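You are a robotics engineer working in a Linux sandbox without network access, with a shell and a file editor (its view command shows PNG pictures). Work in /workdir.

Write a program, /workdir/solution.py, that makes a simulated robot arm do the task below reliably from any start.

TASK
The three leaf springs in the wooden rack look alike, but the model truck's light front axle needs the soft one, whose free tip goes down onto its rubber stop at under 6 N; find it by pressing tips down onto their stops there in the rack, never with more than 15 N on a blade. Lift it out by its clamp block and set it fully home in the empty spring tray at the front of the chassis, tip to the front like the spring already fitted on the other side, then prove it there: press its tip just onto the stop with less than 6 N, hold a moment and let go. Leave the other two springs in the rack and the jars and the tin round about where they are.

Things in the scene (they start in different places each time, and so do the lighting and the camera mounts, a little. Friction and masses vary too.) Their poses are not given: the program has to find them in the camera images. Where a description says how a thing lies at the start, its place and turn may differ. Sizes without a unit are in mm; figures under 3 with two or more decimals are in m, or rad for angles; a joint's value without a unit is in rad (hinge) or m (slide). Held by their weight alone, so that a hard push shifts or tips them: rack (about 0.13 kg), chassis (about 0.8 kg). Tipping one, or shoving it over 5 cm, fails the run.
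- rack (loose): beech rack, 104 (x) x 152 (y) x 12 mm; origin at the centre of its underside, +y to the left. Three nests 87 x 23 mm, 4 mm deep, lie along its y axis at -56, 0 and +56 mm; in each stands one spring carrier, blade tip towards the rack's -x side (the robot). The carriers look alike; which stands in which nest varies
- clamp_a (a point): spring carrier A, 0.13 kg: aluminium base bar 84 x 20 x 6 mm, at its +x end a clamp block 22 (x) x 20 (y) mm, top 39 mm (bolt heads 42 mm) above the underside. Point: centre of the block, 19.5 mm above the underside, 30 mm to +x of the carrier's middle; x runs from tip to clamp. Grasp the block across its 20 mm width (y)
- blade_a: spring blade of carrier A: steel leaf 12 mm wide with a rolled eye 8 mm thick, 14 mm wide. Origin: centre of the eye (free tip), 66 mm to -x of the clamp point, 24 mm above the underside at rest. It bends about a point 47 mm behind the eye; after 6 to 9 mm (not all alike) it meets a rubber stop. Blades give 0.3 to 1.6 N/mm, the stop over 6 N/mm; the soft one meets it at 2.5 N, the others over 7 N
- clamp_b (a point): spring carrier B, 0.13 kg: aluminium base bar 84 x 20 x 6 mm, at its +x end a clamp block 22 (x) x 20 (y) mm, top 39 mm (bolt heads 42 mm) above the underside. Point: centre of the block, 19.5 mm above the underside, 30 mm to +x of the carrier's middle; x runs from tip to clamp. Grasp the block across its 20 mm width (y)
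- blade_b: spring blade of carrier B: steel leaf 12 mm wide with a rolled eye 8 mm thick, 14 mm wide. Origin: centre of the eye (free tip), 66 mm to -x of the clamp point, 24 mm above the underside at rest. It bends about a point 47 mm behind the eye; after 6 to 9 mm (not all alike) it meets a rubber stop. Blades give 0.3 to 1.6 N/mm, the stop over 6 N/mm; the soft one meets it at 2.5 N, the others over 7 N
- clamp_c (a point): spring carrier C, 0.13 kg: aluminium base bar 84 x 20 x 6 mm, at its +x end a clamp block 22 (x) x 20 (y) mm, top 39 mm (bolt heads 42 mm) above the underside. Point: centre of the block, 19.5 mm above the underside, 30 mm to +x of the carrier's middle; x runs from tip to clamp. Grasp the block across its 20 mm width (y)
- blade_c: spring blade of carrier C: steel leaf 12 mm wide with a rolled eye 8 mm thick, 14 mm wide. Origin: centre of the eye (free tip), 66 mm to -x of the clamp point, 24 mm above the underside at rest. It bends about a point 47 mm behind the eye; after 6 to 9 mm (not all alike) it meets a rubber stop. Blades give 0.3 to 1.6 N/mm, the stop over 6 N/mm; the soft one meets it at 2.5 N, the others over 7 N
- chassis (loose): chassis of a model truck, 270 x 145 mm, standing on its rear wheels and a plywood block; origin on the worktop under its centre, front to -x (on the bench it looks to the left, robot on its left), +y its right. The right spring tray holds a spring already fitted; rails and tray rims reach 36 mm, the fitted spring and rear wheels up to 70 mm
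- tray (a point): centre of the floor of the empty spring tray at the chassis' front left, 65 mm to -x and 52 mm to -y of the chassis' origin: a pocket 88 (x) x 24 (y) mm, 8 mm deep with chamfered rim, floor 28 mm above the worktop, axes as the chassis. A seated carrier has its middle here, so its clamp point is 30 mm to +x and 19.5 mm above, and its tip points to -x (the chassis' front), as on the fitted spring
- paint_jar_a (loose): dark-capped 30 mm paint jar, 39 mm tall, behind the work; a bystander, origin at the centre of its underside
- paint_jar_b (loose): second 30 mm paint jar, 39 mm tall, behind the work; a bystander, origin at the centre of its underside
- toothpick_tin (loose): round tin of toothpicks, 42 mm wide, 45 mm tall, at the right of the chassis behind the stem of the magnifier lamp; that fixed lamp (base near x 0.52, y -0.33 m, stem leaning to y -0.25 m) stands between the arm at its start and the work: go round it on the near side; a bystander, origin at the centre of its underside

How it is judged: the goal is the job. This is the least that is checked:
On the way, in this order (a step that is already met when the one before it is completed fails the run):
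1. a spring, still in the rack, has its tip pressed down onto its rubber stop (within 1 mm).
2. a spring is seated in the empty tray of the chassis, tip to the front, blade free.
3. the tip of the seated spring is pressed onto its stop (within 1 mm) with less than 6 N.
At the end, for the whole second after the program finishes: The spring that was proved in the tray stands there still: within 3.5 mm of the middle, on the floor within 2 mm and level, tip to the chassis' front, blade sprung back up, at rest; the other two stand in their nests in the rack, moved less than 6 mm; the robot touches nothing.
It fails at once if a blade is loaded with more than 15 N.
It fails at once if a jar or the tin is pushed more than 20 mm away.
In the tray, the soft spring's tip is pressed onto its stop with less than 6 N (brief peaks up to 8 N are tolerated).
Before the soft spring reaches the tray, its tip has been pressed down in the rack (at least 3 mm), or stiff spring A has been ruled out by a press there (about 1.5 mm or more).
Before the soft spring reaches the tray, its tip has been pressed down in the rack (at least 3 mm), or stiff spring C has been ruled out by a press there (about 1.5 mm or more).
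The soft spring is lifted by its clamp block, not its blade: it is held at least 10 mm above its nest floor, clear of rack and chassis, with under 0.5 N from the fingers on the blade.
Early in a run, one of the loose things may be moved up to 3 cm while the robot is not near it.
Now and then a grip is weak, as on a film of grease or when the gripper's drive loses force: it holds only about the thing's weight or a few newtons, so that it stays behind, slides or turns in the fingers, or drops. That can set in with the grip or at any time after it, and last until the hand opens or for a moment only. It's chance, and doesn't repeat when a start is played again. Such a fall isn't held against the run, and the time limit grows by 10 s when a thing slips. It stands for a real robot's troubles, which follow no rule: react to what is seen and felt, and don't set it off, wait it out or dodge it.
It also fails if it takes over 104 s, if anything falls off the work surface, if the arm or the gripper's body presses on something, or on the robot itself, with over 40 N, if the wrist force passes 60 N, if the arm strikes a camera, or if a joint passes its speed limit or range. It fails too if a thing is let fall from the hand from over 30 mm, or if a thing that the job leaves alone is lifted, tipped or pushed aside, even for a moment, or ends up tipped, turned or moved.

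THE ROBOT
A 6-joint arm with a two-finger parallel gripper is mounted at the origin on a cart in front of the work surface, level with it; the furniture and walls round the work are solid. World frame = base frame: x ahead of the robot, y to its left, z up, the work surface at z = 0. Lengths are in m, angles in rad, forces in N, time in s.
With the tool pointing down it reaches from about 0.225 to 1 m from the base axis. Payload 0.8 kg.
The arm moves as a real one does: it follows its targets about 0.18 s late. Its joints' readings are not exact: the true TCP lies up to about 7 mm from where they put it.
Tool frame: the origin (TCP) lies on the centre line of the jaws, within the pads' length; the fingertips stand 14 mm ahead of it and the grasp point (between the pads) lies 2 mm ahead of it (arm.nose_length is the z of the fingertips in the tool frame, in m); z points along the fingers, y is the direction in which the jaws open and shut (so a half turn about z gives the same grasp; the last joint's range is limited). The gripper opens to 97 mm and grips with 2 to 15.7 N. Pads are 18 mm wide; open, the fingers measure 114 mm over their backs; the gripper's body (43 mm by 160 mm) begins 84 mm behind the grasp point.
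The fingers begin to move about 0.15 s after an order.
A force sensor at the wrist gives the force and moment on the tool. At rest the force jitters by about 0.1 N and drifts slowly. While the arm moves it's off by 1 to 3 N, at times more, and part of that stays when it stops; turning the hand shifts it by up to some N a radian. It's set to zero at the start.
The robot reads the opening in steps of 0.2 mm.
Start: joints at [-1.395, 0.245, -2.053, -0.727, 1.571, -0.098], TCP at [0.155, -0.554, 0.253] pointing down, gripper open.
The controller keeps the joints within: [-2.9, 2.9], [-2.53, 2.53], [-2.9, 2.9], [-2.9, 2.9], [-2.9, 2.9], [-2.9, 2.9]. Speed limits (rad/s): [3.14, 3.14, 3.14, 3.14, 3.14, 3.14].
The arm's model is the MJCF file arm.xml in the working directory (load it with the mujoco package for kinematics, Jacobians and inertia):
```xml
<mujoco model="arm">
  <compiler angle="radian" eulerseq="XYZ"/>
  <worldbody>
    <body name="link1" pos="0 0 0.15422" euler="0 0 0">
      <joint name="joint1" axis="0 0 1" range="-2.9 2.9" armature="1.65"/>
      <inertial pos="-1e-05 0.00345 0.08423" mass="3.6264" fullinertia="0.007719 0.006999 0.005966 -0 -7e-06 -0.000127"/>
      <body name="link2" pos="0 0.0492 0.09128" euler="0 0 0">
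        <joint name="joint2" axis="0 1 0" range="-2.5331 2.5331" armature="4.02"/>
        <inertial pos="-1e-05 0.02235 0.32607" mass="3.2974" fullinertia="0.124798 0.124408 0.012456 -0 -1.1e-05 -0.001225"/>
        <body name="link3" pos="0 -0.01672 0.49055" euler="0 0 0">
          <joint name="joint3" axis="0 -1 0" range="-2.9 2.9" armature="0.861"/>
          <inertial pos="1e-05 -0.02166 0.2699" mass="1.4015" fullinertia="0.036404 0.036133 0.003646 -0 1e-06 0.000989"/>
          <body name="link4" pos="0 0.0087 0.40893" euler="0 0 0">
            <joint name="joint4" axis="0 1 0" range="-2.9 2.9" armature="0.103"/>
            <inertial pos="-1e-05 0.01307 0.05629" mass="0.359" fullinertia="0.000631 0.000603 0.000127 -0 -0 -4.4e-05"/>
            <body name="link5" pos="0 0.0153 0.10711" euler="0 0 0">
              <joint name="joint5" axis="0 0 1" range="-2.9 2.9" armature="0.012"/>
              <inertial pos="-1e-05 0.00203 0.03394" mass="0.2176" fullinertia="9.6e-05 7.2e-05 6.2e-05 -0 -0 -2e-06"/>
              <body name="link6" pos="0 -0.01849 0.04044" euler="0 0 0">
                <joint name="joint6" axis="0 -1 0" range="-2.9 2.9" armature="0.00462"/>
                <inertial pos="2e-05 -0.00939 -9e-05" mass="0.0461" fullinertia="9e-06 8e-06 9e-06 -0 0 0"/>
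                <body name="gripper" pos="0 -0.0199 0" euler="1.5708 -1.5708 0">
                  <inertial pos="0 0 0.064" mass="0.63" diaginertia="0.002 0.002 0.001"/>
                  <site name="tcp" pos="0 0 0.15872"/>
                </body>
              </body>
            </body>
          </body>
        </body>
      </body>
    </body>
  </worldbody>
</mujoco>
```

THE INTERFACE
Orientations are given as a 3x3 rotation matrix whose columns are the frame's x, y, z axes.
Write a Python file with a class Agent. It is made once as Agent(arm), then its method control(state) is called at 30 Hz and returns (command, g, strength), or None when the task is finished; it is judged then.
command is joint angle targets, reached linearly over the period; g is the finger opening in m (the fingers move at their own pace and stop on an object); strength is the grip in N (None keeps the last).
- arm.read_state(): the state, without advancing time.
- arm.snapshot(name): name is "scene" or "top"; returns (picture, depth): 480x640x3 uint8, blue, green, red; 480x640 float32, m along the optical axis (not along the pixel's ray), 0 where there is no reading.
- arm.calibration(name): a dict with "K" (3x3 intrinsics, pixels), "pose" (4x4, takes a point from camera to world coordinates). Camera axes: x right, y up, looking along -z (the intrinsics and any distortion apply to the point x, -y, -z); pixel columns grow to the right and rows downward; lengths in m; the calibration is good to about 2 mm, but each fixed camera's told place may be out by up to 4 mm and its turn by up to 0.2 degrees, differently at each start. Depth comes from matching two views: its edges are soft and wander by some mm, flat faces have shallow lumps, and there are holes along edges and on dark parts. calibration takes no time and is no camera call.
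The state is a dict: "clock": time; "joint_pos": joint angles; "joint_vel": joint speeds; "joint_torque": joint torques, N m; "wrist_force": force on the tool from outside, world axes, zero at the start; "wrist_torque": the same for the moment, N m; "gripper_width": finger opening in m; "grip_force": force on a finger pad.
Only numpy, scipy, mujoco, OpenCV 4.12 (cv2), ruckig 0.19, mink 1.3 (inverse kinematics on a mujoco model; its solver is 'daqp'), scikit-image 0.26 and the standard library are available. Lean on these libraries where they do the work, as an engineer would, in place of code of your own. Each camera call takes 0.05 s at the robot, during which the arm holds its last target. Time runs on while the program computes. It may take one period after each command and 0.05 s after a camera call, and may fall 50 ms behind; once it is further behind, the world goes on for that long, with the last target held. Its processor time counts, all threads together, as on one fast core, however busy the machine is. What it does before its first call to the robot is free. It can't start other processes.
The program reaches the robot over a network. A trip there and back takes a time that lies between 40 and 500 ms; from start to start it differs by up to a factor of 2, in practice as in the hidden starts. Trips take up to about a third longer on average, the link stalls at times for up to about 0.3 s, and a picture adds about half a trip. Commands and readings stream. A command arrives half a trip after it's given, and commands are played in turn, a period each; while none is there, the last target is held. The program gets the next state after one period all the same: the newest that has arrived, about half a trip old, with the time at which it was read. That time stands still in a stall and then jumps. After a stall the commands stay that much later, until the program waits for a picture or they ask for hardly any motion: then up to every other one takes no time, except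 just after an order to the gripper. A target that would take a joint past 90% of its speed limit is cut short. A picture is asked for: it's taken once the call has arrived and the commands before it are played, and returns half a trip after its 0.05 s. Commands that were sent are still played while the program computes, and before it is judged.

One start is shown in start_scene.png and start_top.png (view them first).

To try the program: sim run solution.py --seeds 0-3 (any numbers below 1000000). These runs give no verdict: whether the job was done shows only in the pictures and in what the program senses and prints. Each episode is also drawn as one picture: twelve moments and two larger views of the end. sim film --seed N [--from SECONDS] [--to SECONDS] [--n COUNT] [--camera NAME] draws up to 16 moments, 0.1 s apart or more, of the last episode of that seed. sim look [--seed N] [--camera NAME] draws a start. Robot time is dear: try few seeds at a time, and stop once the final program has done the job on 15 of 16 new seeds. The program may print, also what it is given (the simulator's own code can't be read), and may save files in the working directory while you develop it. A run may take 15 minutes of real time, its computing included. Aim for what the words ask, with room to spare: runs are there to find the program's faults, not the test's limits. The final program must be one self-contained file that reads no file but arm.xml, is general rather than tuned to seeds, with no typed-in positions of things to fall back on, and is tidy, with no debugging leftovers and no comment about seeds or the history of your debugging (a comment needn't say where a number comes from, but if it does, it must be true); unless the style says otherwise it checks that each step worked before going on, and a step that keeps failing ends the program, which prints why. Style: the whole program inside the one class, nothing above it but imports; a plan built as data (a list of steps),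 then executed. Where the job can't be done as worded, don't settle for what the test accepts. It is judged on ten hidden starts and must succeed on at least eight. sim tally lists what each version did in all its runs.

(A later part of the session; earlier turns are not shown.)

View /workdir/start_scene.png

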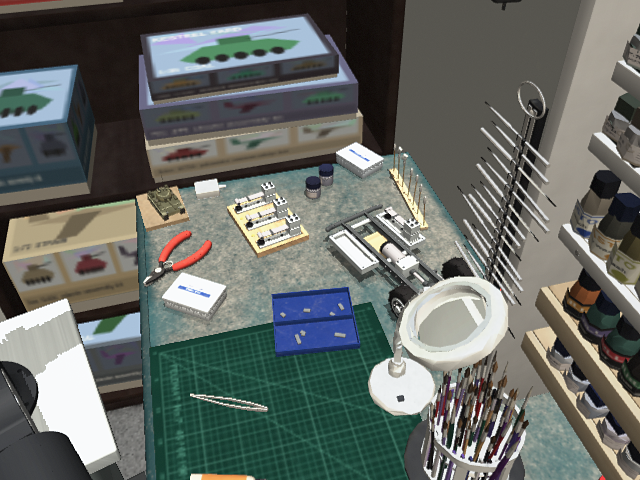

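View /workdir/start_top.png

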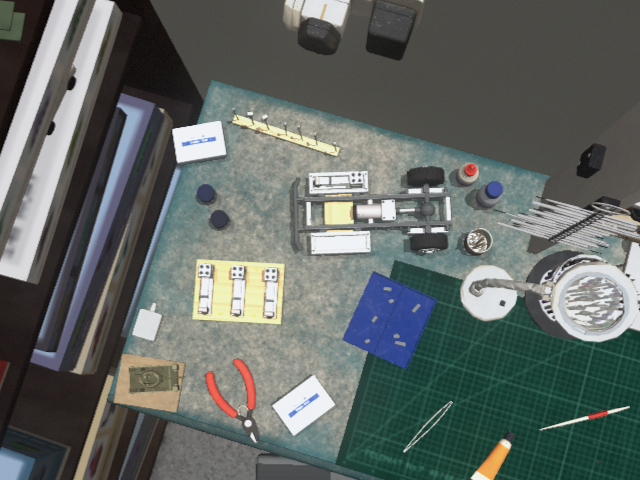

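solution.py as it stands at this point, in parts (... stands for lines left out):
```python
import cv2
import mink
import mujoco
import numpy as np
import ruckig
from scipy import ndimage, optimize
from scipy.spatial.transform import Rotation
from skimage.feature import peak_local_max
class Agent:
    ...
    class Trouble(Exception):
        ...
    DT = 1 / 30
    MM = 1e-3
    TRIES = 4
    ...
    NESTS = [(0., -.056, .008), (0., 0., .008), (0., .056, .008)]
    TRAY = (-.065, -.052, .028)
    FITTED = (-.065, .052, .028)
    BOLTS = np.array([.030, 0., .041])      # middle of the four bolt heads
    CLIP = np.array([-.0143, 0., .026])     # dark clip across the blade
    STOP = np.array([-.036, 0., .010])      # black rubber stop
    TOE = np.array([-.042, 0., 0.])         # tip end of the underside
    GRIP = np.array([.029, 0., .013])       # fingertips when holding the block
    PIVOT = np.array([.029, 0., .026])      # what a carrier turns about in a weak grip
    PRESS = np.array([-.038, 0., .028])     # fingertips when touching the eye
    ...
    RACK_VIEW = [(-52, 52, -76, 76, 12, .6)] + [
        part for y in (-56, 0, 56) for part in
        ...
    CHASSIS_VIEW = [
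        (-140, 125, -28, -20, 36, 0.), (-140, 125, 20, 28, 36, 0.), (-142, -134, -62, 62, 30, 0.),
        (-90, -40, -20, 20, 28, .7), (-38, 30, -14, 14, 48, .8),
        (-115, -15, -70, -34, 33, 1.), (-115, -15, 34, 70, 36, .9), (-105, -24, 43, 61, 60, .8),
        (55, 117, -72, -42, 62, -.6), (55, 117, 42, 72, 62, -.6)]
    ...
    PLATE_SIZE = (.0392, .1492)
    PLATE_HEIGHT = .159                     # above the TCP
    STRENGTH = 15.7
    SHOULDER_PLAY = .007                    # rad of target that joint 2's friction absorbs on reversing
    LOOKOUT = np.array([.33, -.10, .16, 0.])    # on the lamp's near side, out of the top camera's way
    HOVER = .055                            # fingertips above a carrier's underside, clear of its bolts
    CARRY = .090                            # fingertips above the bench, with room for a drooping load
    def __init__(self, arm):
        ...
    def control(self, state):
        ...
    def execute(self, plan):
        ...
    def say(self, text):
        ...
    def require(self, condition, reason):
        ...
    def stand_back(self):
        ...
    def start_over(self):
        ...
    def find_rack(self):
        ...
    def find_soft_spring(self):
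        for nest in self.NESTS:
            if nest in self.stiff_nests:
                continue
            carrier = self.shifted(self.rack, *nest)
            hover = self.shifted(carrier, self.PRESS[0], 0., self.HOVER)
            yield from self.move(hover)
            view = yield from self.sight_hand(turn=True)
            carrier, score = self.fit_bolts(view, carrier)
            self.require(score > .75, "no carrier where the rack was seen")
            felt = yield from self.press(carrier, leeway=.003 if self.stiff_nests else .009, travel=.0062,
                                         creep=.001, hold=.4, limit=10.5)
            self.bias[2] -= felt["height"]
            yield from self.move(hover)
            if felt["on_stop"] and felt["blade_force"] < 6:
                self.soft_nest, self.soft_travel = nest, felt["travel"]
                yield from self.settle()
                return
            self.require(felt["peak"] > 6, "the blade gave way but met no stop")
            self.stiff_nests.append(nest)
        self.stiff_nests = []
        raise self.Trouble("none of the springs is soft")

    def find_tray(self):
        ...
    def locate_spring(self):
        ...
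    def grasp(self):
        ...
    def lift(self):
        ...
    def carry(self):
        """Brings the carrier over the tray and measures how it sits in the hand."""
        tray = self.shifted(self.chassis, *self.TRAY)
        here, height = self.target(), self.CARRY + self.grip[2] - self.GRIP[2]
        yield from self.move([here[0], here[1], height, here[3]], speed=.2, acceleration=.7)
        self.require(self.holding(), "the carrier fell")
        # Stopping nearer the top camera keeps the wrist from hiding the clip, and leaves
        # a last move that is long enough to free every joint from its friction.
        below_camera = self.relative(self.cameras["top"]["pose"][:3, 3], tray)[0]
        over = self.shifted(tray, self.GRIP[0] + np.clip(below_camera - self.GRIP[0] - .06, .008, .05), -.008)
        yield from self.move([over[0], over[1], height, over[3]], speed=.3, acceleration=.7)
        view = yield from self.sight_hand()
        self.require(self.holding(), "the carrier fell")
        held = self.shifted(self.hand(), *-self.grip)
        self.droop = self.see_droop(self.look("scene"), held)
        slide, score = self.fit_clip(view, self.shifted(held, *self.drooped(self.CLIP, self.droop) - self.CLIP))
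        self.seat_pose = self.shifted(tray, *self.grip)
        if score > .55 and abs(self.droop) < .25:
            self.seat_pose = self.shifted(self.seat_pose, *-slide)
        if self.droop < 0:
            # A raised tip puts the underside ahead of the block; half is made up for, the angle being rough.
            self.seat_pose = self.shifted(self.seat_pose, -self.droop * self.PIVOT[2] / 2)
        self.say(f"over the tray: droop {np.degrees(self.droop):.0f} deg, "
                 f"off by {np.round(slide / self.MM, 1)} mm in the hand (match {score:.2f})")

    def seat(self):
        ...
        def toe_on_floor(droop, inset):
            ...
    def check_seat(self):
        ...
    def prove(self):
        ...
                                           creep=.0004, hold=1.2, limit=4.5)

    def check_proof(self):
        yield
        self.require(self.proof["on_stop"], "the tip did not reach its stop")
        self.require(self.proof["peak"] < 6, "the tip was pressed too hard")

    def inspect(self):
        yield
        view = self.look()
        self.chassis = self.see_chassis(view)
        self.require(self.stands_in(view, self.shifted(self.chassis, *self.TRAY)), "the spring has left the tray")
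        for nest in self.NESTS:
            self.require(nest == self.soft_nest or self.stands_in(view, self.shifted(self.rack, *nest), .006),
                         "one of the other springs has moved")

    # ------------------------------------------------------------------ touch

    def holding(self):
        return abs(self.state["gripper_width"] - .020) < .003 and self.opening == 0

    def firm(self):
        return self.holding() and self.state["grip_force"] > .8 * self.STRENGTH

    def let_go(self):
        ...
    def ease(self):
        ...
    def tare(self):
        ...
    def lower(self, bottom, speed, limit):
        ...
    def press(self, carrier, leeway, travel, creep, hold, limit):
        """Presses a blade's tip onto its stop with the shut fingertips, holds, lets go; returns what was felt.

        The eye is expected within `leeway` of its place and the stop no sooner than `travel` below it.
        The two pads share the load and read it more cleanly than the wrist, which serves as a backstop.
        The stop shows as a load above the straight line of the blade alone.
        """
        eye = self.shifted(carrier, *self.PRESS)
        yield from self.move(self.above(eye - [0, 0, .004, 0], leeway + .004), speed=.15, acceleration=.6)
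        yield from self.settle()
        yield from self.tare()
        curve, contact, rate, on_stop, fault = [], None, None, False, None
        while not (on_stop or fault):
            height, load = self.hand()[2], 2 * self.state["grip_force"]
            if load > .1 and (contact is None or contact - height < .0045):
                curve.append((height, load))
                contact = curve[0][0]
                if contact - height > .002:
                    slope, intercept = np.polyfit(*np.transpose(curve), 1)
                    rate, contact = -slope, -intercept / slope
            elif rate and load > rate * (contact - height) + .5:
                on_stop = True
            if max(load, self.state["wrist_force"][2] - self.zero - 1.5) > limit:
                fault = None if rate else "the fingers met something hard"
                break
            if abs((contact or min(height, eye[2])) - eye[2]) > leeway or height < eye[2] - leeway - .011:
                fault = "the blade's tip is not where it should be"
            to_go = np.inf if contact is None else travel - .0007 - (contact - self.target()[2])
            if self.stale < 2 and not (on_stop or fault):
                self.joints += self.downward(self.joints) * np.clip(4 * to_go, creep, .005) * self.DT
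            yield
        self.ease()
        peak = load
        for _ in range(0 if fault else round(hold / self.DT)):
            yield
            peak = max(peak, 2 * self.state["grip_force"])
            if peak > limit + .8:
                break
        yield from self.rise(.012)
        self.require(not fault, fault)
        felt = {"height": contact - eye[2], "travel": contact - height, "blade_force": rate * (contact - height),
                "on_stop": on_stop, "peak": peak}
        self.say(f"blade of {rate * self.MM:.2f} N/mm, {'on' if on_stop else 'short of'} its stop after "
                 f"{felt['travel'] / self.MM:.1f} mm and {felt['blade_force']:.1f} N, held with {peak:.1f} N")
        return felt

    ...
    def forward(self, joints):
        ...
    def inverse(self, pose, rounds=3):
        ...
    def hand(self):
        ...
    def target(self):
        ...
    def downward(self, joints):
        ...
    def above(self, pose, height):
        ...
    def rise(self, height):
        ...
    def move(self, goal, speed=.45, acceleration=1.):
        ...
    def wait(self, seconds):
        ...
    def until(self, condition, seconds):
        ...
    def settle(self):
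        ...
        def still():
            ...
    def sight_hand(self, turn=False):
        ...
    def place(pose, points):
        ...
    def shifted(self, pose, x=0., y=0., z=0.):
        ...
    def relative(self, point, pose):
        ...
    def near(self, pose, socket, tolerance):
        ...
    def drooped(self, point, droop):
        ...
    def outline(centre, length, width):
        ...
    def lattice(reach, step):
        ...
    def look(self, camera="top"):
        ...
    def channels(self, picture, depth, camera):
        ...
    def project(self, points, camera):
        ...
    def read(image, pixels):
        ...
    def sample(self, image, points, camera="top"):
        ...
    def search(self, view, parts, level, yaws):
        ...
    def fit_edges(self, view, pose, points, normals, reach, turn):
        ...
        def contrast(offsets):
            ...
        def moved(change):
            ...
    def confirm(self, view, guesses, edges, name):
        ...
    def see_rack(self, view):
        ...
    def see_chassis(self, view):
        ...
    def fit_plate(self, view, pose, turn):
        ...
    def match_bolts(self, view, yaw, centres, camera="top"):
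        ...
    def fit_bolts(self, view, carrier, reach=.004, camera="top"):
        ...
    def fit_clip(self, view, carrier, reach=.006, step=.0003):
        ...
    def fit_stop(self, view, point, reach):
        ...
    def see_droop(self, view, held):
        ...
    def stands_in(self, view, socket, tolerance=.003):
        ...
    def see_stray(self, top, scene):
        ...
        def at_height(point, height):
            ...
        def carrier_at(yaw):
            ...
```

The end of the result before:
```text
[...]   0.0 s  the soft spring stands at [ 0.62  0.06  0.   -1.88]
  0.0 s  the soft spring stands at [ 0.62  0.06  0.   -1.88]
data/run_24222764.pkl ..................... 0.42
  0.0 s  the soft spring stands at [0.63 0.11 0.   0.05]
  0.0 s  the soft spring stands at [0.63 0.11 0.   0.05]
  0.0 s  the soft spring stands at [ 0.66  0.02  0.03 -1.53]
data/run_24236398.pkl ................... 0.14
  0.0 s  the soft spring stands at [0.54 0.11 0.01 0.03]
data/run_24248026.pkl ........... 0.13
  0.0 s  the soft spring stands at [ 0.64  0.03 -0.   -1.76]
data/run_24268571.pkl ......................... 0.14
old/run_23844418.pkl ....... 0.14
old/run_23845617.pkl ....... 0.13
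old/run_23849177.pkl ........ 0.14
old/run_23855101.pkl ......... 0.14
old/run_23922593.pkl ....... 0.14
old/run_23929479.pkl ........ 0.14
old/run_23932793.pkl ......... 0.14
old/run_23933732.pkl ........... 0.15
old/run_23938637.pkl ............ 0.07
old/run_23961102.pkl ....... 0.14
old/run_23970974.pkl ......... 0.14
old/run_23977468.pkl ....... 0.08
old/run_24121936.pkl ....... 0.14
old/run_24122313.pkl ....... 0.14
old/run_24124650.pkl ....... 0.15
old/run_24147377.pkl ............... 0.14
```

```bash
cd /workdir; head -7 inj.py > inj2.py; sed -i '$d' inj2.py; cat >> inj2.py <<'E'
    def grasp(s):
        s.want=0 if hasattr(s,'pit') else np.radians(s.rng.uniform(12,34));s.pit=0;print('pitch',np.degrees(s.want));s.mode=0
        return (yield from super().grasp())
    def sight_hand(s,turn=False):
        v=yield from super().sight_hand(turn)
        if getattr(s,'mode',1)==0:s.mode=1;s.goal=s.want;yield from s.wait(1.3)
        return v
    def carry(s):
        h=s.target();yield from s.move([h[0],h[1],s.CARRY,h[3]],.2,.7);s.goal=0;yield from s.wait(1.6)
        return (yield from super().carry())
    def inject(s,r):
        if not hasattr(s,'goal'):return r
        s.pit+=np.clip(s.goal-s.pit,-.015,.015)
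        if abs(s.pit)<1e-6:return r
        s.ik_config.update(r[0]);T=s.ik_config.get_transform_frame_to_world('tcp','site')
        s.ik_task.set_target(T@mink.SE3.from_rotation(mink.SO3.from_y_radians(-s.pit)))
        for _ in range(6):s.ik_config.integrate_inplace(mink.solve_ik(s.ik_config,[s.ik_task],1.,'daqp',damping=1e-8),1.)
        return s.ik_config.q.copy(),r[1],r[2]
E
mv data/run_* old/; cat solution.py dev_tail.py inj2.py > dev.py; sim run dev.py --seeds 30-33 | grep -v drawn
```

```text
seed 30: ran (33.94 s, 0.67 s of it while the program computed)
  peaks (forces smoothed over 0.04 s; joint_speed as a share of its limit): {'wrist_N': 7.55, 'joint_speed': 0.74}
  printed:
    pitch 13.747239048387158
     21.5 s  over the tray: droop 12 deg, off by [-1.2  0.6] mm in the hand (match 0.84)
     26.2 s  set down -0.7 mm from the floor's expected height
            stands_in [-1.2  0.2] 0.93 [-0.7  1.1] 0.89
            stands_in [-0.6  0.4] 0.93 [-0.1  1.1] 0.89
            stands_in [-0.   0.6] 0.94 [ 0.2 -0.1] 0.88
     32.2 s  done
    data/run_24416904.pkl
seed 31: ran (34.45 s, 0.64 s of it while the program computed)
  peaks (forces smoothed over 0.04 s; joint_speed as a share of its limit): {'wrist_N': 8.62, 'joint_speed': 0.67}
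  printed:
    pitch 18.429037748182147
     22.1 s  over the tray: droop 16 deg, off by [-1.2  0.9] mm in the hand (match 0.87)
     26.5 s  set down -0.8 mm from the floor's expected height
            stands_in [-1.6 -0.4] 0.91 [-1.3  0.2] 0.87
            stands_in [ 0.2 -0.6] 0.91 [ 0.2 -1. ] 0.82
            stands_in [ 0.2 -0.8] 0.92 [ 0.2 -1.6] 0.83
     32.7 s  done
    data/run_24419721.pkl
seed 32: ran (33.44 s, 0.64 s of it while the program computed)
  peaks (forces smoothed over 0.04 s; joint_speed as a share of its limit): {'wrist_N': 8.91, 'joint_speed': 0.7}
  printed:
    pitch 21.141433842959113
     21.0 s  over the tray: droop 18 deg, off by [-0.3  0.9] mm in the hand (match 0.86)
     25.6 s  set down -1.1 mm from the floor's expected height
            stands_in [-1.   1.2] 0.93 [-1. -1.] 0.89
            stands_in [ 0.6 -0. ] 0.94 [1.1 1.1] 0.85
            stands_in [0.4 1. ] 0.94 [0.8 1.4] 0.84
     31.7 s  done
    data/run_24419038.pkl
seed 33: ran (34.97 s, 0.62 s of it while the program computed)
  peaks (forces smoothed over 0.04 s; joint_speed as a share of its limit): {'wrist_N': 8.66, 'joint_speed': 0.69}
  printed:
    pitch 24.489853512451727
     21.9 s  over the tray: droop 23 deg, off by [-0.3  1.5] mm in the hand (match 0.82)
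     26.8 s  set down -0.6 mm from the floor's expected height
            stands_in [-1.2  0.4] 0.94 [-1.   0.2] 0.87
            stands_in [-0.6 -0.2] 0.93 [-0.7 -0.1] 0.84
            stands_in [-0.4 -0. ] 0.94 [-0.4 -0.4] 0.86
     33.2 s  done
    data/run_24420499.pkl
4 run
```

```bash
cd /workdir; python - <<'E'
s=open('solution.py').read()
def R(a,b):
    global s
    assert s.count(a)==1,a
    s=s.replace(a,b)
R("abs(self.droop) < .25","abs(self.droop) < .45")
R('''            if felt["on_stop"] and felt["blade_force"] < 6:
''','''            if felt["on_stop"] and felt["rate"] * self.MOST_TRAVEL < self.SOFT_FORCE:
''')
R('''felt["peak"] > 6, "the blade gave way but met no stop"''','''felt["peak"] > self.SOFT_FORCE, "the blade's feel is unclear"''')
R('''self.proof["peak"] < 6''','''self.proof["peak"] < self.SOFT_FORCE''')
R('''        felt = {"height": contact - eye[2], "travel": contact - height, "blade_force": rate * (contact - height),
                "on_stop": on_stop, "peak": peak}
''','''        felt = {"height": contact - eye[2], "travel": contact - height, "rate": rate, "on_stop": on_stop, "peak": peak}
''')
R("{felt['blade_force']:.1f}","{rate * felt['travel']:.1f}")
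R('''    TRIES = 4
''','''    TRIES = 4
    SOFT_FORCE = 6.                         # N under which only the soft blade gets onto its stop
    MOST_TRAVEL = .009                      # of a tip down to its stop
''')
a=s.index('    def inspect');b=s.index('    # ------------------------------------------------------------------ touch')
s=s[:a]+'''    def inspect(self):
        yield
        view = self.look()
        sockets = [("the soft spring", self.shifted(self.see_chassis(view), *self.TRAY), .003)]
        sockets += [("a stiff spring", self.shifted(self.rack, *nest), .005)
                    for nest in self.NESTS if nest != self.soft_nest]
        for name, socket, tolerance in sockets:
            self.require(self.stands_in(view, socket, tolerance), f"{name} is out of its place")
            offset = np.linalg.norm(self.fit_bolts(view, socket)[0] - socket)
            self.say(f"{name} stands {offset / self.MM:.1f} mm from the middle of its place")

'''+s[b:]
open('solution.py','w').write(s)
E
sed -n 1,400p solution.py; awk 'length>120' solution.py
```

```bash
cd /workdir; sim run solution.py --seeds 100-105
```

```text
import cv2
import mink
import mujoco
import numpy as np
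import ruckig
from scipy import ndimage, optimize
from scipy.spatial.transform import Rotation
from skimage.feature import peak_local_max


class Agent:
    """Finds the soft leaf spring by feel, seats it in the chassis' empty tray and proves it there.

    A pose is (x, y, z, yaw) in the world as the top camera sees it. The hand points down and its pose
    is that of the point between the fingertips; a carrier's is that of the middle of its underside.
    Actions are generators that yield once a control period and raise Trouble if their check fails.
    """

    class Trouble(Exception):
        """A step did not work."""

    DT = 1 / 30
    MM = 1e-3
    TRIES = 4
    SOFT_FORCE = 6.                         # N under which only the soft blade gets onto its stop
    MOST_TRAVEL = .009                      # of a tip down to its stop

    # Rack, chassis and carrier, each in its own frame.
    NESTS = [(0., -.056, .008), (0., 0., .008), (0., .056, .008)]
    TRAY = (-.065, -.052, .028)
    FITTED = (-.065, .052, .028)
    BOLTS = np.array([.030, 0., .041])      # middle of the four bolt heads
    CLIP = np.array([-.0143, 0., .026])     # dark clip across the blade
    STOP = np.array([-.036, 0., .010])      # black rubber stop
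    TOE = np.array([-.042, 0., 0.])         # tip end of the underside
    GRIP = np.array([.029, 0., .013])       # fingertips when holding the block
    PIVOT = np.array([.029, 0., .026])      # what a carrier turns about in a weak grip
    PRESS = np.array([-.038, 0., .028])     # fingertips when touching the eye

    # Rough top views, in mm: x from, x to, y from, y to, height; then brightness.
    RACK_VIEW = [(-52, 52, -76, 76, 12, .6)] + [
        part for y in (-56, 0, 56) for part in
        ((-42, 19, y - 8, y + 8, 33, 1.), (19, 41, y - 10, y + 10, 47, .8))]
    CHASSIS_VIEW = [
        (-140, 125, -28, -20, 36, 0.), (-140, 125, 20, 28, 36, 0.), (-142, -134, -62, 62, 30, 0.),
        (-90, -40, -20, 20, 28, .7), (-38, 30, -14, 14, 48, .8),
        (-115, -15, -70, -34, 33, 1.), (-115, -15, 34, 70, 36, .9), (-105, -24, 43, 61, 60, .8),
        (55, 117, -72, -42, 62, -.6), (55, 117, 42, 72, 62, -.6)]

    # The hand: the bright plate on its body, and how it is used.
    PLATE_SIZE = (.0392, .1492)
    PLATE_HEIGHT = .159                     # above the TCP
    STRENGTH = 15.7
    SHOULDER_PLAY = .007                    # rad of target that joint 2's friction absorbs on reversing
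    LOOKOUT = np.array([.33, -.10, .16, 0.])    # on the lamp's near side, out of the top camera's way
    HOVER = .055                            # fingertips above a carrier's underside, clear of its bolts
    CARRY = .090                            # fingertips above the bench, with room for a drooping load

    def __init__(self, arm):
        self.arm = arm
        self.model = mujoco.MjModel.from_xml_path("arm.xml")
        self.data = mujoco.MjData(self.model)
        self.ik_config = mink.Configuration(self.model)
        self.ik_task = mink.FrameTask("tcp", "site", position_cost=1., orientation_cost=1.)
        self.cameras = {name: arm.calibration(name) for name in ("top", "scene")}
        self.state = arm.read_state()
        self.stale = 0                      # periods since the last fresh state
        self.joints = np.array(self.state["joint_pos"])
        self.opening = 0.
        self.zero = 0.                      # vertical wrist force with nothing touched
        self.bias = np.zeros(4)             # true hand pose less the one from the joint readings
        self.scene_shift = np.zeros(2)      # scene camera's error in pixels
        self.rack = self.chassis = self.spring = self.seat_pose = self.proof = None
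        self.stiff_nests, self.soft_nest, self.soft_travel = [], None, None
        self.grip, self.droop = self.GRIP, 0.   # how the carrier sits in the hand
        self.handled = False                # the soft spring and the rack may have been disturbed
        self.astray = False                 # the soft spring stands elsewhere than in its nest

        # name, action, remedy if it fails, step to go on with after the remedy
        plan = [
            ("go round the lamp", self.stand_back, None, None),
            ("find the rack", self.find_rack, self.stand_back, "find the rack"),
            ("find the soft spring", self.find_soft_spring, self.stand_back, "find the rack"),
            ("find the tray", self.find_tray, self.stand_back, "find the tray"),
            ("locate the spring", self.locate_spring, self.stand_back, "find the tray"),
            ("grasp", self.grasp, self.start_over, "find the tray"),
            ("lift", self.lift, self.start_over, "find the tray"),
            ("carry", self.carry, self.start_over, "find the tray"),
            ("seat", self.seat, self.start_over, "find the tray"),
            ("check the seat", self.check_seat, self.start_over, "find the tray"),
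            ("prove", self.prove, self.start_over, "find the tray"),
            ("check the proof", self.check_proof, self.stand_back, "check the seat"),
            ("withdraw", self.stand_back, None, None),
            ("inspect", self.inspect, None, None),
        ]
        self.runner = self.execute(plan)

    def control(self, state):
        self.stale = self.stale + 1 if state["clock"] <= self.state["clock"] else 0
        self.state = state
        try:
            next(self.runner)
        except StopIteration:
            return None
        return self.joints.copy(), self.opening, self.STRENGTH

    def execute(self, plan):
        """Runs the steps in turn; an action may return the name of the step to go on with."""
        names = [step[0] for step in plan]
        failures = dict.fromkeys(names, 0)
        index = 0
        while index < len(plan):
            name, action, remedy, resume = plan[index]
            try:
                onward = yield from action()
                index = names.index(onward) if onward else index + 1
            except self.Trouble as trouble:
                failures[name] += 1
                self.say(f"'{name}' failed: {trouble}")
                if remedy:
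                    yield from remedy()
                if not remedy or failures[name] == self.TRIES:
                    self.say(f"giving up at '{name}': {trouble}")
                    return
                index = names.index(resume)
        self.say("done")

    def say(self, text):
        print(f"{self.state['clock']:5.1f} s  {text}")

    def require(self, condition, reason):
        if not condition:
            raise self.Trouble(reason)

    # ------------------------------------------------------------------ steps

    def stand_back(self):
        here = self.target()
        if here[2] < self.CARRY:
            yield from self.move([here[0], here[1], self.CARRY, here[3]])
        yield from self.move(self.LOOKOUT)
        yield from self.settle()

    def start_over(self):
        """Sets down whatever is in the hand, lets go and stands back."""
        if self.holding():
            yield from self.settle()
            yield from self.tare()
            yield from self.lower(.006, .007, 2.5)
        if self.opening == 0 and self.state["gripper_width"] > .002:
            yield from self.let_go()
        yield from self.stand_back()

    def find_rack(self):
        yield
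        self.rack = self.see_rack(self.look())

    def find_soft_spring(self):
        for nest in self.NESTS:
            if nest in self.stiff_nests:
                continue
            carrier = self.shifted(self.rack, *nest)
            hover = self.shifted(carrier, self.PRESS[0], 0., self.HOVER)
            yield from self.move(hover)
            view = yield from self.sight_hand(turn=True)
            carrier, score = self.fit_bolts(view, carrier)
            self.require(score > .75, "no carrier where the rack was seen")
            felt = yield from self.press(carrier, leeway=.003 if self.stiff_nests else .009, travel=.0062,
                                         creep=.001, hold=.4, limit=10.5)
            self.bias[2] -= felt["height"]
            yield from self.move(hover)
            if felt["on_stop"] and felt["rate"] * self.MOST_TRAVEL < self.SOFT_FORCE:
                self.soft_nest, self.soft_travel = nest, felt["travel"]
                yield from self.settle()
                return
            self.require(felt["peak"] > self.SOFT_FORCE, "the blade's feel is unclear")
            self.stiff_nests.append(nest)
        self.stiff_nests = []
        raise self.Trouble("none of the springs is soft")

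    def find_tray(self):
        yield
        self.chassis = self.see_chassis(self.look())

    def locate_spring(self):
        """The soft spring is in its nest, unless it has slipped from the hand since."""
        yield
        view = self.look()
        if self.handled:
            self.rack = self.see_rack(view)
        nest = self.shifted(self.rack, *self.soft_nest)
        self.astray = self.handled and not self.stands_in(view, nest)
        if self.astray:
            self.spring = self.see_stray(view, self.look("scene"))
        else:
            self.spring, score = self.fit_bolts(view, nest)
            self.handled = True
            self.require(score > .6, "the soft spring is not to be seen in its nest")

    def grasp(self):
        """Takes the block; beside a stray one the fingers feel their way down and may grip higher."""
        grip = self.shifted(self.spring, *self.GRIP)
        self.opening = .029 if self.astray else .032
        hover = self.above(grip, self.HOVER - self.GRIP[2])
        if self.astray:
            hover[2] = max(hover[2], self.CARRY)
        yield from self.move(hover)
        yield from self.sight_hand()
        if self.astray:
            yield from self.move(self.above(grip, .036), speed=.15, acceleration=.6)
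            yield from self.settle()
            yield from self.tare()
            if (yield from self.lower(grip[2] + .003, .009, 2.5)):
                yield from self.rise(.001)
        else:
            yield from self.move(grip, speed=.1, acceleration=.5)
        yield from self.settle()
        self.grip = self.GRIP + [0, 0, self.hand()[2] - grip[2]] if self.astray else self.GRIP
        self.require(self.grip[2] < .032, "no room for the fingers beside the block")
        self.opening = 0.
        yield from self.until(lambda: self.state["grip_force"] > 1 and self.state["gripper_width"] < .024, 1.5)
        yield from self.wait(.15)
        self.require(self.holding(), "the fingers did not close on the block")

    def lift(self):
        """Raises the carrier a little and checks by its rubber stop that all of it came along."""
        stop = self.place(self.spring, self.STOP)
        view, before = self.look("scene"), self.hand()
        shift, score = self.fit_stop(view, stop, reach=7)
        if score > .35 and not self.astray:
            self.scene_shift += shift
            shift = np.zeros(2)
        self.require(self.firm(), "the grip is weak")
        yield from self.rise(.010)
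        yield from self.settle()
        if score > .35:
            view = self.look("scene")
            lifted, _ = self.fit_stop(view, stop + (self.hand() - before)[:3], reach=7)
            self.require(np.linalg.norm(lifted - shift) < 1.6, "the carrier slipped in the fingers")
        self.require(self.firm(), "the grip is weak")

    def carry(self):
        """Brings the carrier over the tray and measures how it sits in the hand."""
        tray = self.shifted(self.chassis, *self.TRAY)
        here, height = self.target(), self.CARRY + self.grip[2] - self.GRIP[2]
        yield from self.move([here[0], here[1], height, here[3]], speed=.2, acceleration=.7)
        self.require(self.holding(), "the carrier fell")
        # Stopping nearer the top camera keeps the wrist from hiding the clip, and leaves
        # a last move that is long enough to free every joint from its friction.
        below_camera = self.relative(self.cameras["top"]["pose"][:3, 3], tray)[0]
        over = self.shifted(tray, self.GRIP[0] + np.clip(below_camera - self.GRIP[0] - .06, .008, .05), -.008)
        yield from self.move([over[0], over[1], height, over[3]], speed=.3, acceleration=.7)
        view = yield from self.sight_hand()
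        self.require(self.holding(), "the carrier fell")
        held = self.shifted(self.hand(), *-self.grip)
        self.droop = self.see_droop(self.look("scene"), held)
        slide, score = self.fit_clip(view, self.shifted(held, *self.drooped(self.CLIP, self.droop) - self.CLIP))
        self.seat_pose = self.shifted(tray, *self.grip)
        if score > .55 and abs(self.droop) < .45:
            self.seat_pose = self.shifted(self.seat_pose, *-slide)
        if self.droop < 0:
            # A raised tip puts the underside ahead of the block; half is made up for, the angle being rough.
            self.seat_pose = self.shifted(self.seat_pose, -self.droop * self.PIVOT[2] / 2)
        self.say(f"over the tray: droop {np.degrees(self.droop):.0f} deg, "
                 f"off by {np.round(slide / self.MM, 1)} mm in the hand (match {score:.2f})")

    def seat(self):
        """Lowers the carrier until the floor pushes back; a drooping one is rolled level over its toe."""
        floor = self.seat_pose[2]

        def toe_on_floor(droop, inset):
            return self.shifted(self.seat_pose, *self.TOE - self.drooped(self.TOE, droop) + [inset, 0, 0])

        if self.droop > .15:
            start = toe_on_floor(self.droop, .012 * self.droop)
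            yield from self.move(start + [0, 0, .012, 0], speed=.1, acceleration=.5)
            for droop in np.arange(self.droop, .1, -.2 * self.DT):
                gap = .012 * max(0., 1 - (self.droop - droop) / .1)
                self.joints = self.inverse(toe_on_floor(droop, .012 * droop) + [0, 0, gap, 0])
                yield
            yield from self.move(self.above(self.seat_pose, .007), speed=.03)
        else:
            clearance = (.020 if self.astray else .013) + .07 * max(self.droop, 0.)
            yield from self.move(self.above(self.seat_pose, clearance), speed=.15, acceleration=.6)
        yield from self.settle()
        self.require(self.holding(), "the carrier fell")
        yield from self.tare()
        touched = ((yield from self.lower(floor + .004, .007, 5.5))
                   or (yield from self.lower(floor + .0015, .003, 5.5))
                   or (yield from self.lower(floor - .008, .003, 2.8)))
        self.say(f"set down {(self.hand()[2] - floor) / self.MM:+.1f} mm from the floor's expected height")
        self.require(touched, "the tray's floor was not felt")
        yield from self.let_go()

    def check_seat(self):
        tray = self.shifted(self.chassis, *self.TRAY)
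        hover = self.shifted(tray, self.PRESS[0], 0., self.HOVER)
        if np.linalg.norm((hover - self.target())[:2]) > .1:
            yield from self.move([hover[0], hover[1], self.CARRY, hover[3]])
        yield from self.move(hover)
        self.opening = 0.
        view = yield from self.sight_hand()
        self.spring, score = self.fit_bolts(view, tray)
        self.require(score > .75 and self.near(self.spring, tray, .003), "the carrier is not in the tray")
        yield from self.until(lambda: self.state["gripper_width"] < .001, 1.)

    def prove(self):
        """The press also checks the seat: a tip that is met too high rests on the tray's rim."""
        self.proof = yield from self.press(self.spring, leeway=.0035, travel=self.soft_travel,
                                           creep=.0004, hold=1.2, limit=4.5)

    def check_proof(self):
        yield
        self.require(self.proof["on_stop"], "the tip did not reach its stop")
        self.require(self.proof["peak"] < self.SOFT_FORCE, "the tip was pressed too hard")

    def inspect(self):
        yield
        view = self.look()
        sockets = [("the soft spring", self.shifted(self.see_chassis(view), *self.TRAY), .003)]
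        sockets += [("a stiff spring", self.shifted(self.rack, *nest), .005)
                    for nest in self.NESTS if nest != self.soft_nest]
        for name, socket, tolerance in sockets:
            self.require(self.stands_in(view, socket, tolerance), f"{name} is out of its place")
            offset = np.linalg.norm(self.fit_bolts(view, socket)[0] - socket)
            self.say(f"{name} stands {offset / self.MM:.1f} mm from the middle of its place")

    # ------------------------------------------------------------------ touch

    def holding(self):
        return abs(self.state["gripper_width"] - .020) < .003 and self.opening == 0

    def firm(self):
        return self.holding() and self.state["grip_force"] > .8 * self.STRENGTH

    def let_go(self):
        """Opens the fingers and takes them up clear of the block."""
        self.opening = .030
        yield from self.until(lambda: self.state["gripper_width"] > .028, 1.5)
        yield from self.rise(.004)
        yield from self.move(self.target() + [0, 0, .036, 0], speed=.2, acceleration=.7)

    def ease(self):
        """Takes the target back to where the arm is: a joint left short of it would break free and push."""
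        self.joints = self.state["joint_pos"] - np.array([0., .0003, 0., 0., 0., 0.])

    def tare(self):
        readings = []
        for _ in range(5):
            yield
            readings.append(self.state["wrist_force"][2])
        self.zero = np.mean(readings)

    def lower(self, bottom, speed, limit):
        """Goes down until the wrist feels `limit` newtons; False if it gets to `bottom` first."""
        while self.hand()[2] > bottom:
            if self.state["wrist_force"][2] - self.zero > limit:
                self.ease()
                return True
            if self.stale < 2:
                if self.target()[2] < bottom - .006:
                    break
                self.joints += self.downward(self.joints) * speed * self.DT
            yield
        return False

    def press(self, carrier, leeway, travel, creep, hold, limit):
        """Presses a blade's tip onto its stop with the shut fingertips, holds, lets go; returns what was felt.

        The eye is expected within `leeway` of its place and the stop no sooner than `travel` below it.
        The two pads share the load and read it more cleanly than the wrist, which serves as a backstop.
        The stop shows as a load above the straight line of the blade alone.
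        """
        eye = self.shifted(carrier, *self.PRESS)
        yield from self.move(self.above(eye - [0, 0, .004, 0], leeway + .004), speed=.15, acceleration=.6)
        yield from self.settle()
        yield from self.tare()
        curve, contact, rate, on_stop, fault = [], None, None, False, None
        while not (on_stop or fault):
            height, load = self.hand()[2], 2 * self.state["grip_force"]
            if load > .1 and (contact is None or contact - height < .0045):
                curve.append((height, load))
                contact = curve[0][0]
                if contact - height > .002:
                    slope, intercept = np.polyfit(*np.transpose(curve), 1)
                    rate, contact = -slope, -intercept / slope
            elif rate and load > rate * (contact - height) + .5:
                on_stop = True
            if max(load, self.state["wrist_force"][2] - self.zero - 1.5) > limit:
                fault = None if rate else "the fingers met something hard"
                break
            if abs((contact or min(height, eye[2])) - eye[2]) > leeway or height < eye[2] - leeway - .011:
                fault = "the blade's tip is not where it should be"
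            to_go = np.inf if contact is None else travel - .0007 - (contact - self.target()[2])
            if self.stale < 2 and not (on_stop or fault):
                self.joints += self.downward(self.joints) * np.clip(4 * to_go, creep, .005) * self.DT
            yield
        self.ease()
        peak = load
        for _ in range(0 if fault else round(hold / self.DT)):
        carrier, score = self.fit_bolts(top, carrier_at(yaws[best] - fits[best][0][1] / (self.BOLTS - self.CLIP)[0]), .001)
```

```text
seed 100: ran (62.61 s, 0.42 s of it while the program computed)
  peaks (forces smoothed over 0.04 s; joint_speed as a share of its limit): {'wrist_N': 11.34, 'joint_speed': 0.72}
  printed:
     14.9 s  blade of 0.91 N/mm, on its stop after 8.7 mm and 8.0 N, held with 10.1 N
     23.7 s  blade of 1.42 N/mm, on its stop after 6.8 mm and 9.7 N, held with 11.1 N
     32.3 s  blade of 0.33 N/mm, on its stop after 7.4 mm and 2.4 N, held with 4.5 N
     42.4 s  over the tray: droop -1 deg, off by [-0.3  0.3] mm in the hand (match 0.86)
     46.6 s  set down -0.5 mm from the floor's expected height
     57.9 s  blade of 0.32 N/mm, on its stop after 7.5 mm and 2.4 N, held with 3.5 N
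     61.0 s  the soft spring stands 1.2 mm from the middle of its place
     61.0 s  a stiff spring stands 0.6 mm from the middle of its place
     61.0 s  a stiff spring stands 0.4 mm from the middle of its place
     61.0 s  done
seed 101: ran (52.41 s, 0.47 s of it while the program computed)
  peaks (forces smoothed over 0.04 s; joint_speed as a share of its limit): {'wrist_N': 11.1, 'joint_speed': 0.67}
  printed:
     13.6 s  blade of 1.42 N/mm, on its stop after 6.8 mm and 9.7 N, held with 11.1 N
     22.0 s  blade of 0.32 N/mm, on its stop after 7.5 mm and 2.4 N, held with 4.4 N
     32.0 s  over the tray: droop -1 deg, off by [-1.8  1.5] mm in the hand (match 0.89)
     36.2 s  set down -0.3 mm from the floor's expected height
     47.7 s  blade of 0.32 N/mm, on its stop after 7.5 mm and 2.4 N, held with 3.5 N
     50.8 s  the soft spring stands 1.1 mm from the middle of its place
     50.8 s  a stiff spring stands 0.7 mm from the middle of its place
     50.8 s  a stiff spring stands 1.0 mm from the middle of its place
     50.8 s  done
seed 102: ran (44.33 s, 0.49 s of it while the program computed)
  peaks (forces smoothed over 0.04 s; joint_speed as a share of its limit): {'wrist_N': 6.35, 'joint_speed': 0.72}
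  printed:
     13.2 s  blade of 0.32 N/mm, on its stop after 7.5 mm and 2.4 N, held with 4.4 N
     23.8 s  over the tray: droop -1 deg, off by [-2.1  0.9] mm in the hand (match 0.84)
     28.2 s  set down -0.5 mm from the floor's expected height
     39.4 s  blade of 0.33 N/mm, on its stop after 7.5 mm and 2.4 N, held with 3.4 N
     42.7 s  the soft spring stands 1.0 mm from the middle of its place
     42.7 s  a stiff spring stands 0.7 mm from the middle of its place
     42.7 s  a stiff spring stands 0.6 mm from the middle of its place
     42.7 s  done
seed 103: ran (55.36 s, 0.44 s of it while the program computed)
  peaks (forces smoothed over 0.04 s; joint_speed as a share of its limit): {'wrist_N': 10.45, 'joint_speed': 0.7}
  printed:
     14.9 s  blade of 0.92 N/mm, on its stop after 8.7 mm and 8.0 N, held with 10.2 N
     23.7 s  blade of 0.32 N/mm, on its stop after 7.4 mm and 2.4 N, held with 4.5 N
     34.3 s  over the tray: droop -3 deg, off by [-3.3  0.6] mm in the hand (match 0.88)
     38.6 s  set down -0.4 mm from the floor's expected height
     50.6 s  blade of 0.31 N/mm, on its stop after 7.6 mm and 2.4 N, held with 3.5 N
     53.8 s  the soft spring stands 2.0 mm from the middle of its place
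     53.8 s  a stiff spring stands 1.0 mm from the middle of its place
     53.8 s  a stiff spring stands 0.9 mm from the middle of its place
     53.8 s  done
seed 104: ran (43.84 s, 0.42 s of it while the program computed)
  peaks (forces smoothed over 0.04 s; joint_speed as a share of its limit): {'wrist_N': 6.07, 'joint_speed': 0.69}
  printed:
     13.7 s  blade of 0.32 N/mm, on its stop after 7.5 mm and 2.4 N, held with 4.4 N
     23.6 s  over the tray: droop -1 deg, off by [-0.9  1.2] mm in the hand (match 0.79)
     27.8 s  set down -0.8 mm from the floor's expected height
     39.0 s  blade of 0.32 N/mm, on its stop after 7.5 mm and 2.4 N, held with 3.5 N
     42.3 s  the soft spring stands 0.6 mm from the middle of its place
     42.3 s  a stiff spring stands 1.1 mm from the middle of its place
     42.3 s  a stiff spring stands 0.6 mm from the middle of its place
     42.3 s  done
seed 105: ran (58.58 s, 1.61 s of it while the program computed)
  peaks (forces smoothed over 0.04 s; joint_speed as a share of its limit): {'wrist_N': 11.1, 'joint_speed': 0.7}
  printed:
     13.8 s  blade of 1.42 N/mm, on its stop after 6.8 mm and 9.7 N, held with 10.8 N
     24.6 s  blade of 0.91 N/mm, on its stop after 8.8 mm and 8.0 N, held with 9.7 N
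     33.6 s  blade of 0.32 N/mm, on its stop after 7.5 mm and 2.4 N, held with 4.5 N
     43.8 s  over the tray: droop -1 deg, off by [-3. -0.] mm in the hand (match 0.84)
     46.5 s  set down +7.5 mm from the floor's expected height
     49.4 s  'check the seat' failed: the carrier is not in the tray
     53.1 s  'locate the spring' failed: the soft spring is nowhere to be seen upright
     54.3 s  'locate the spring' failed: the soft spring is nowhere to be seen upright
     55.6 s  'locate the spring' failed: the soft spring is nowhere to be seen upright
     56.8 s  'locate the spring' failed: the soft spring is nowhere to be seen upright
     57.1 s  giving up at 'locate the spring': the soft spring is nowhere to be seen upright
seed 100 drawn, picture: /workdir/pics/film_46_100.png
seed 101 drawn, picture: /workdir/pics/film_46_101.png
seed 102 drawn, picture: /workdir/pics/film_46_102.png
seed 103 drawn, picture: /workdir/pics/film_46_103.png
seed 104 drawn, picture: /workdir/pics/film_46_104.png
seed 105 drawn, picture: /workdir/pics/film_46_105.png
6 run
```

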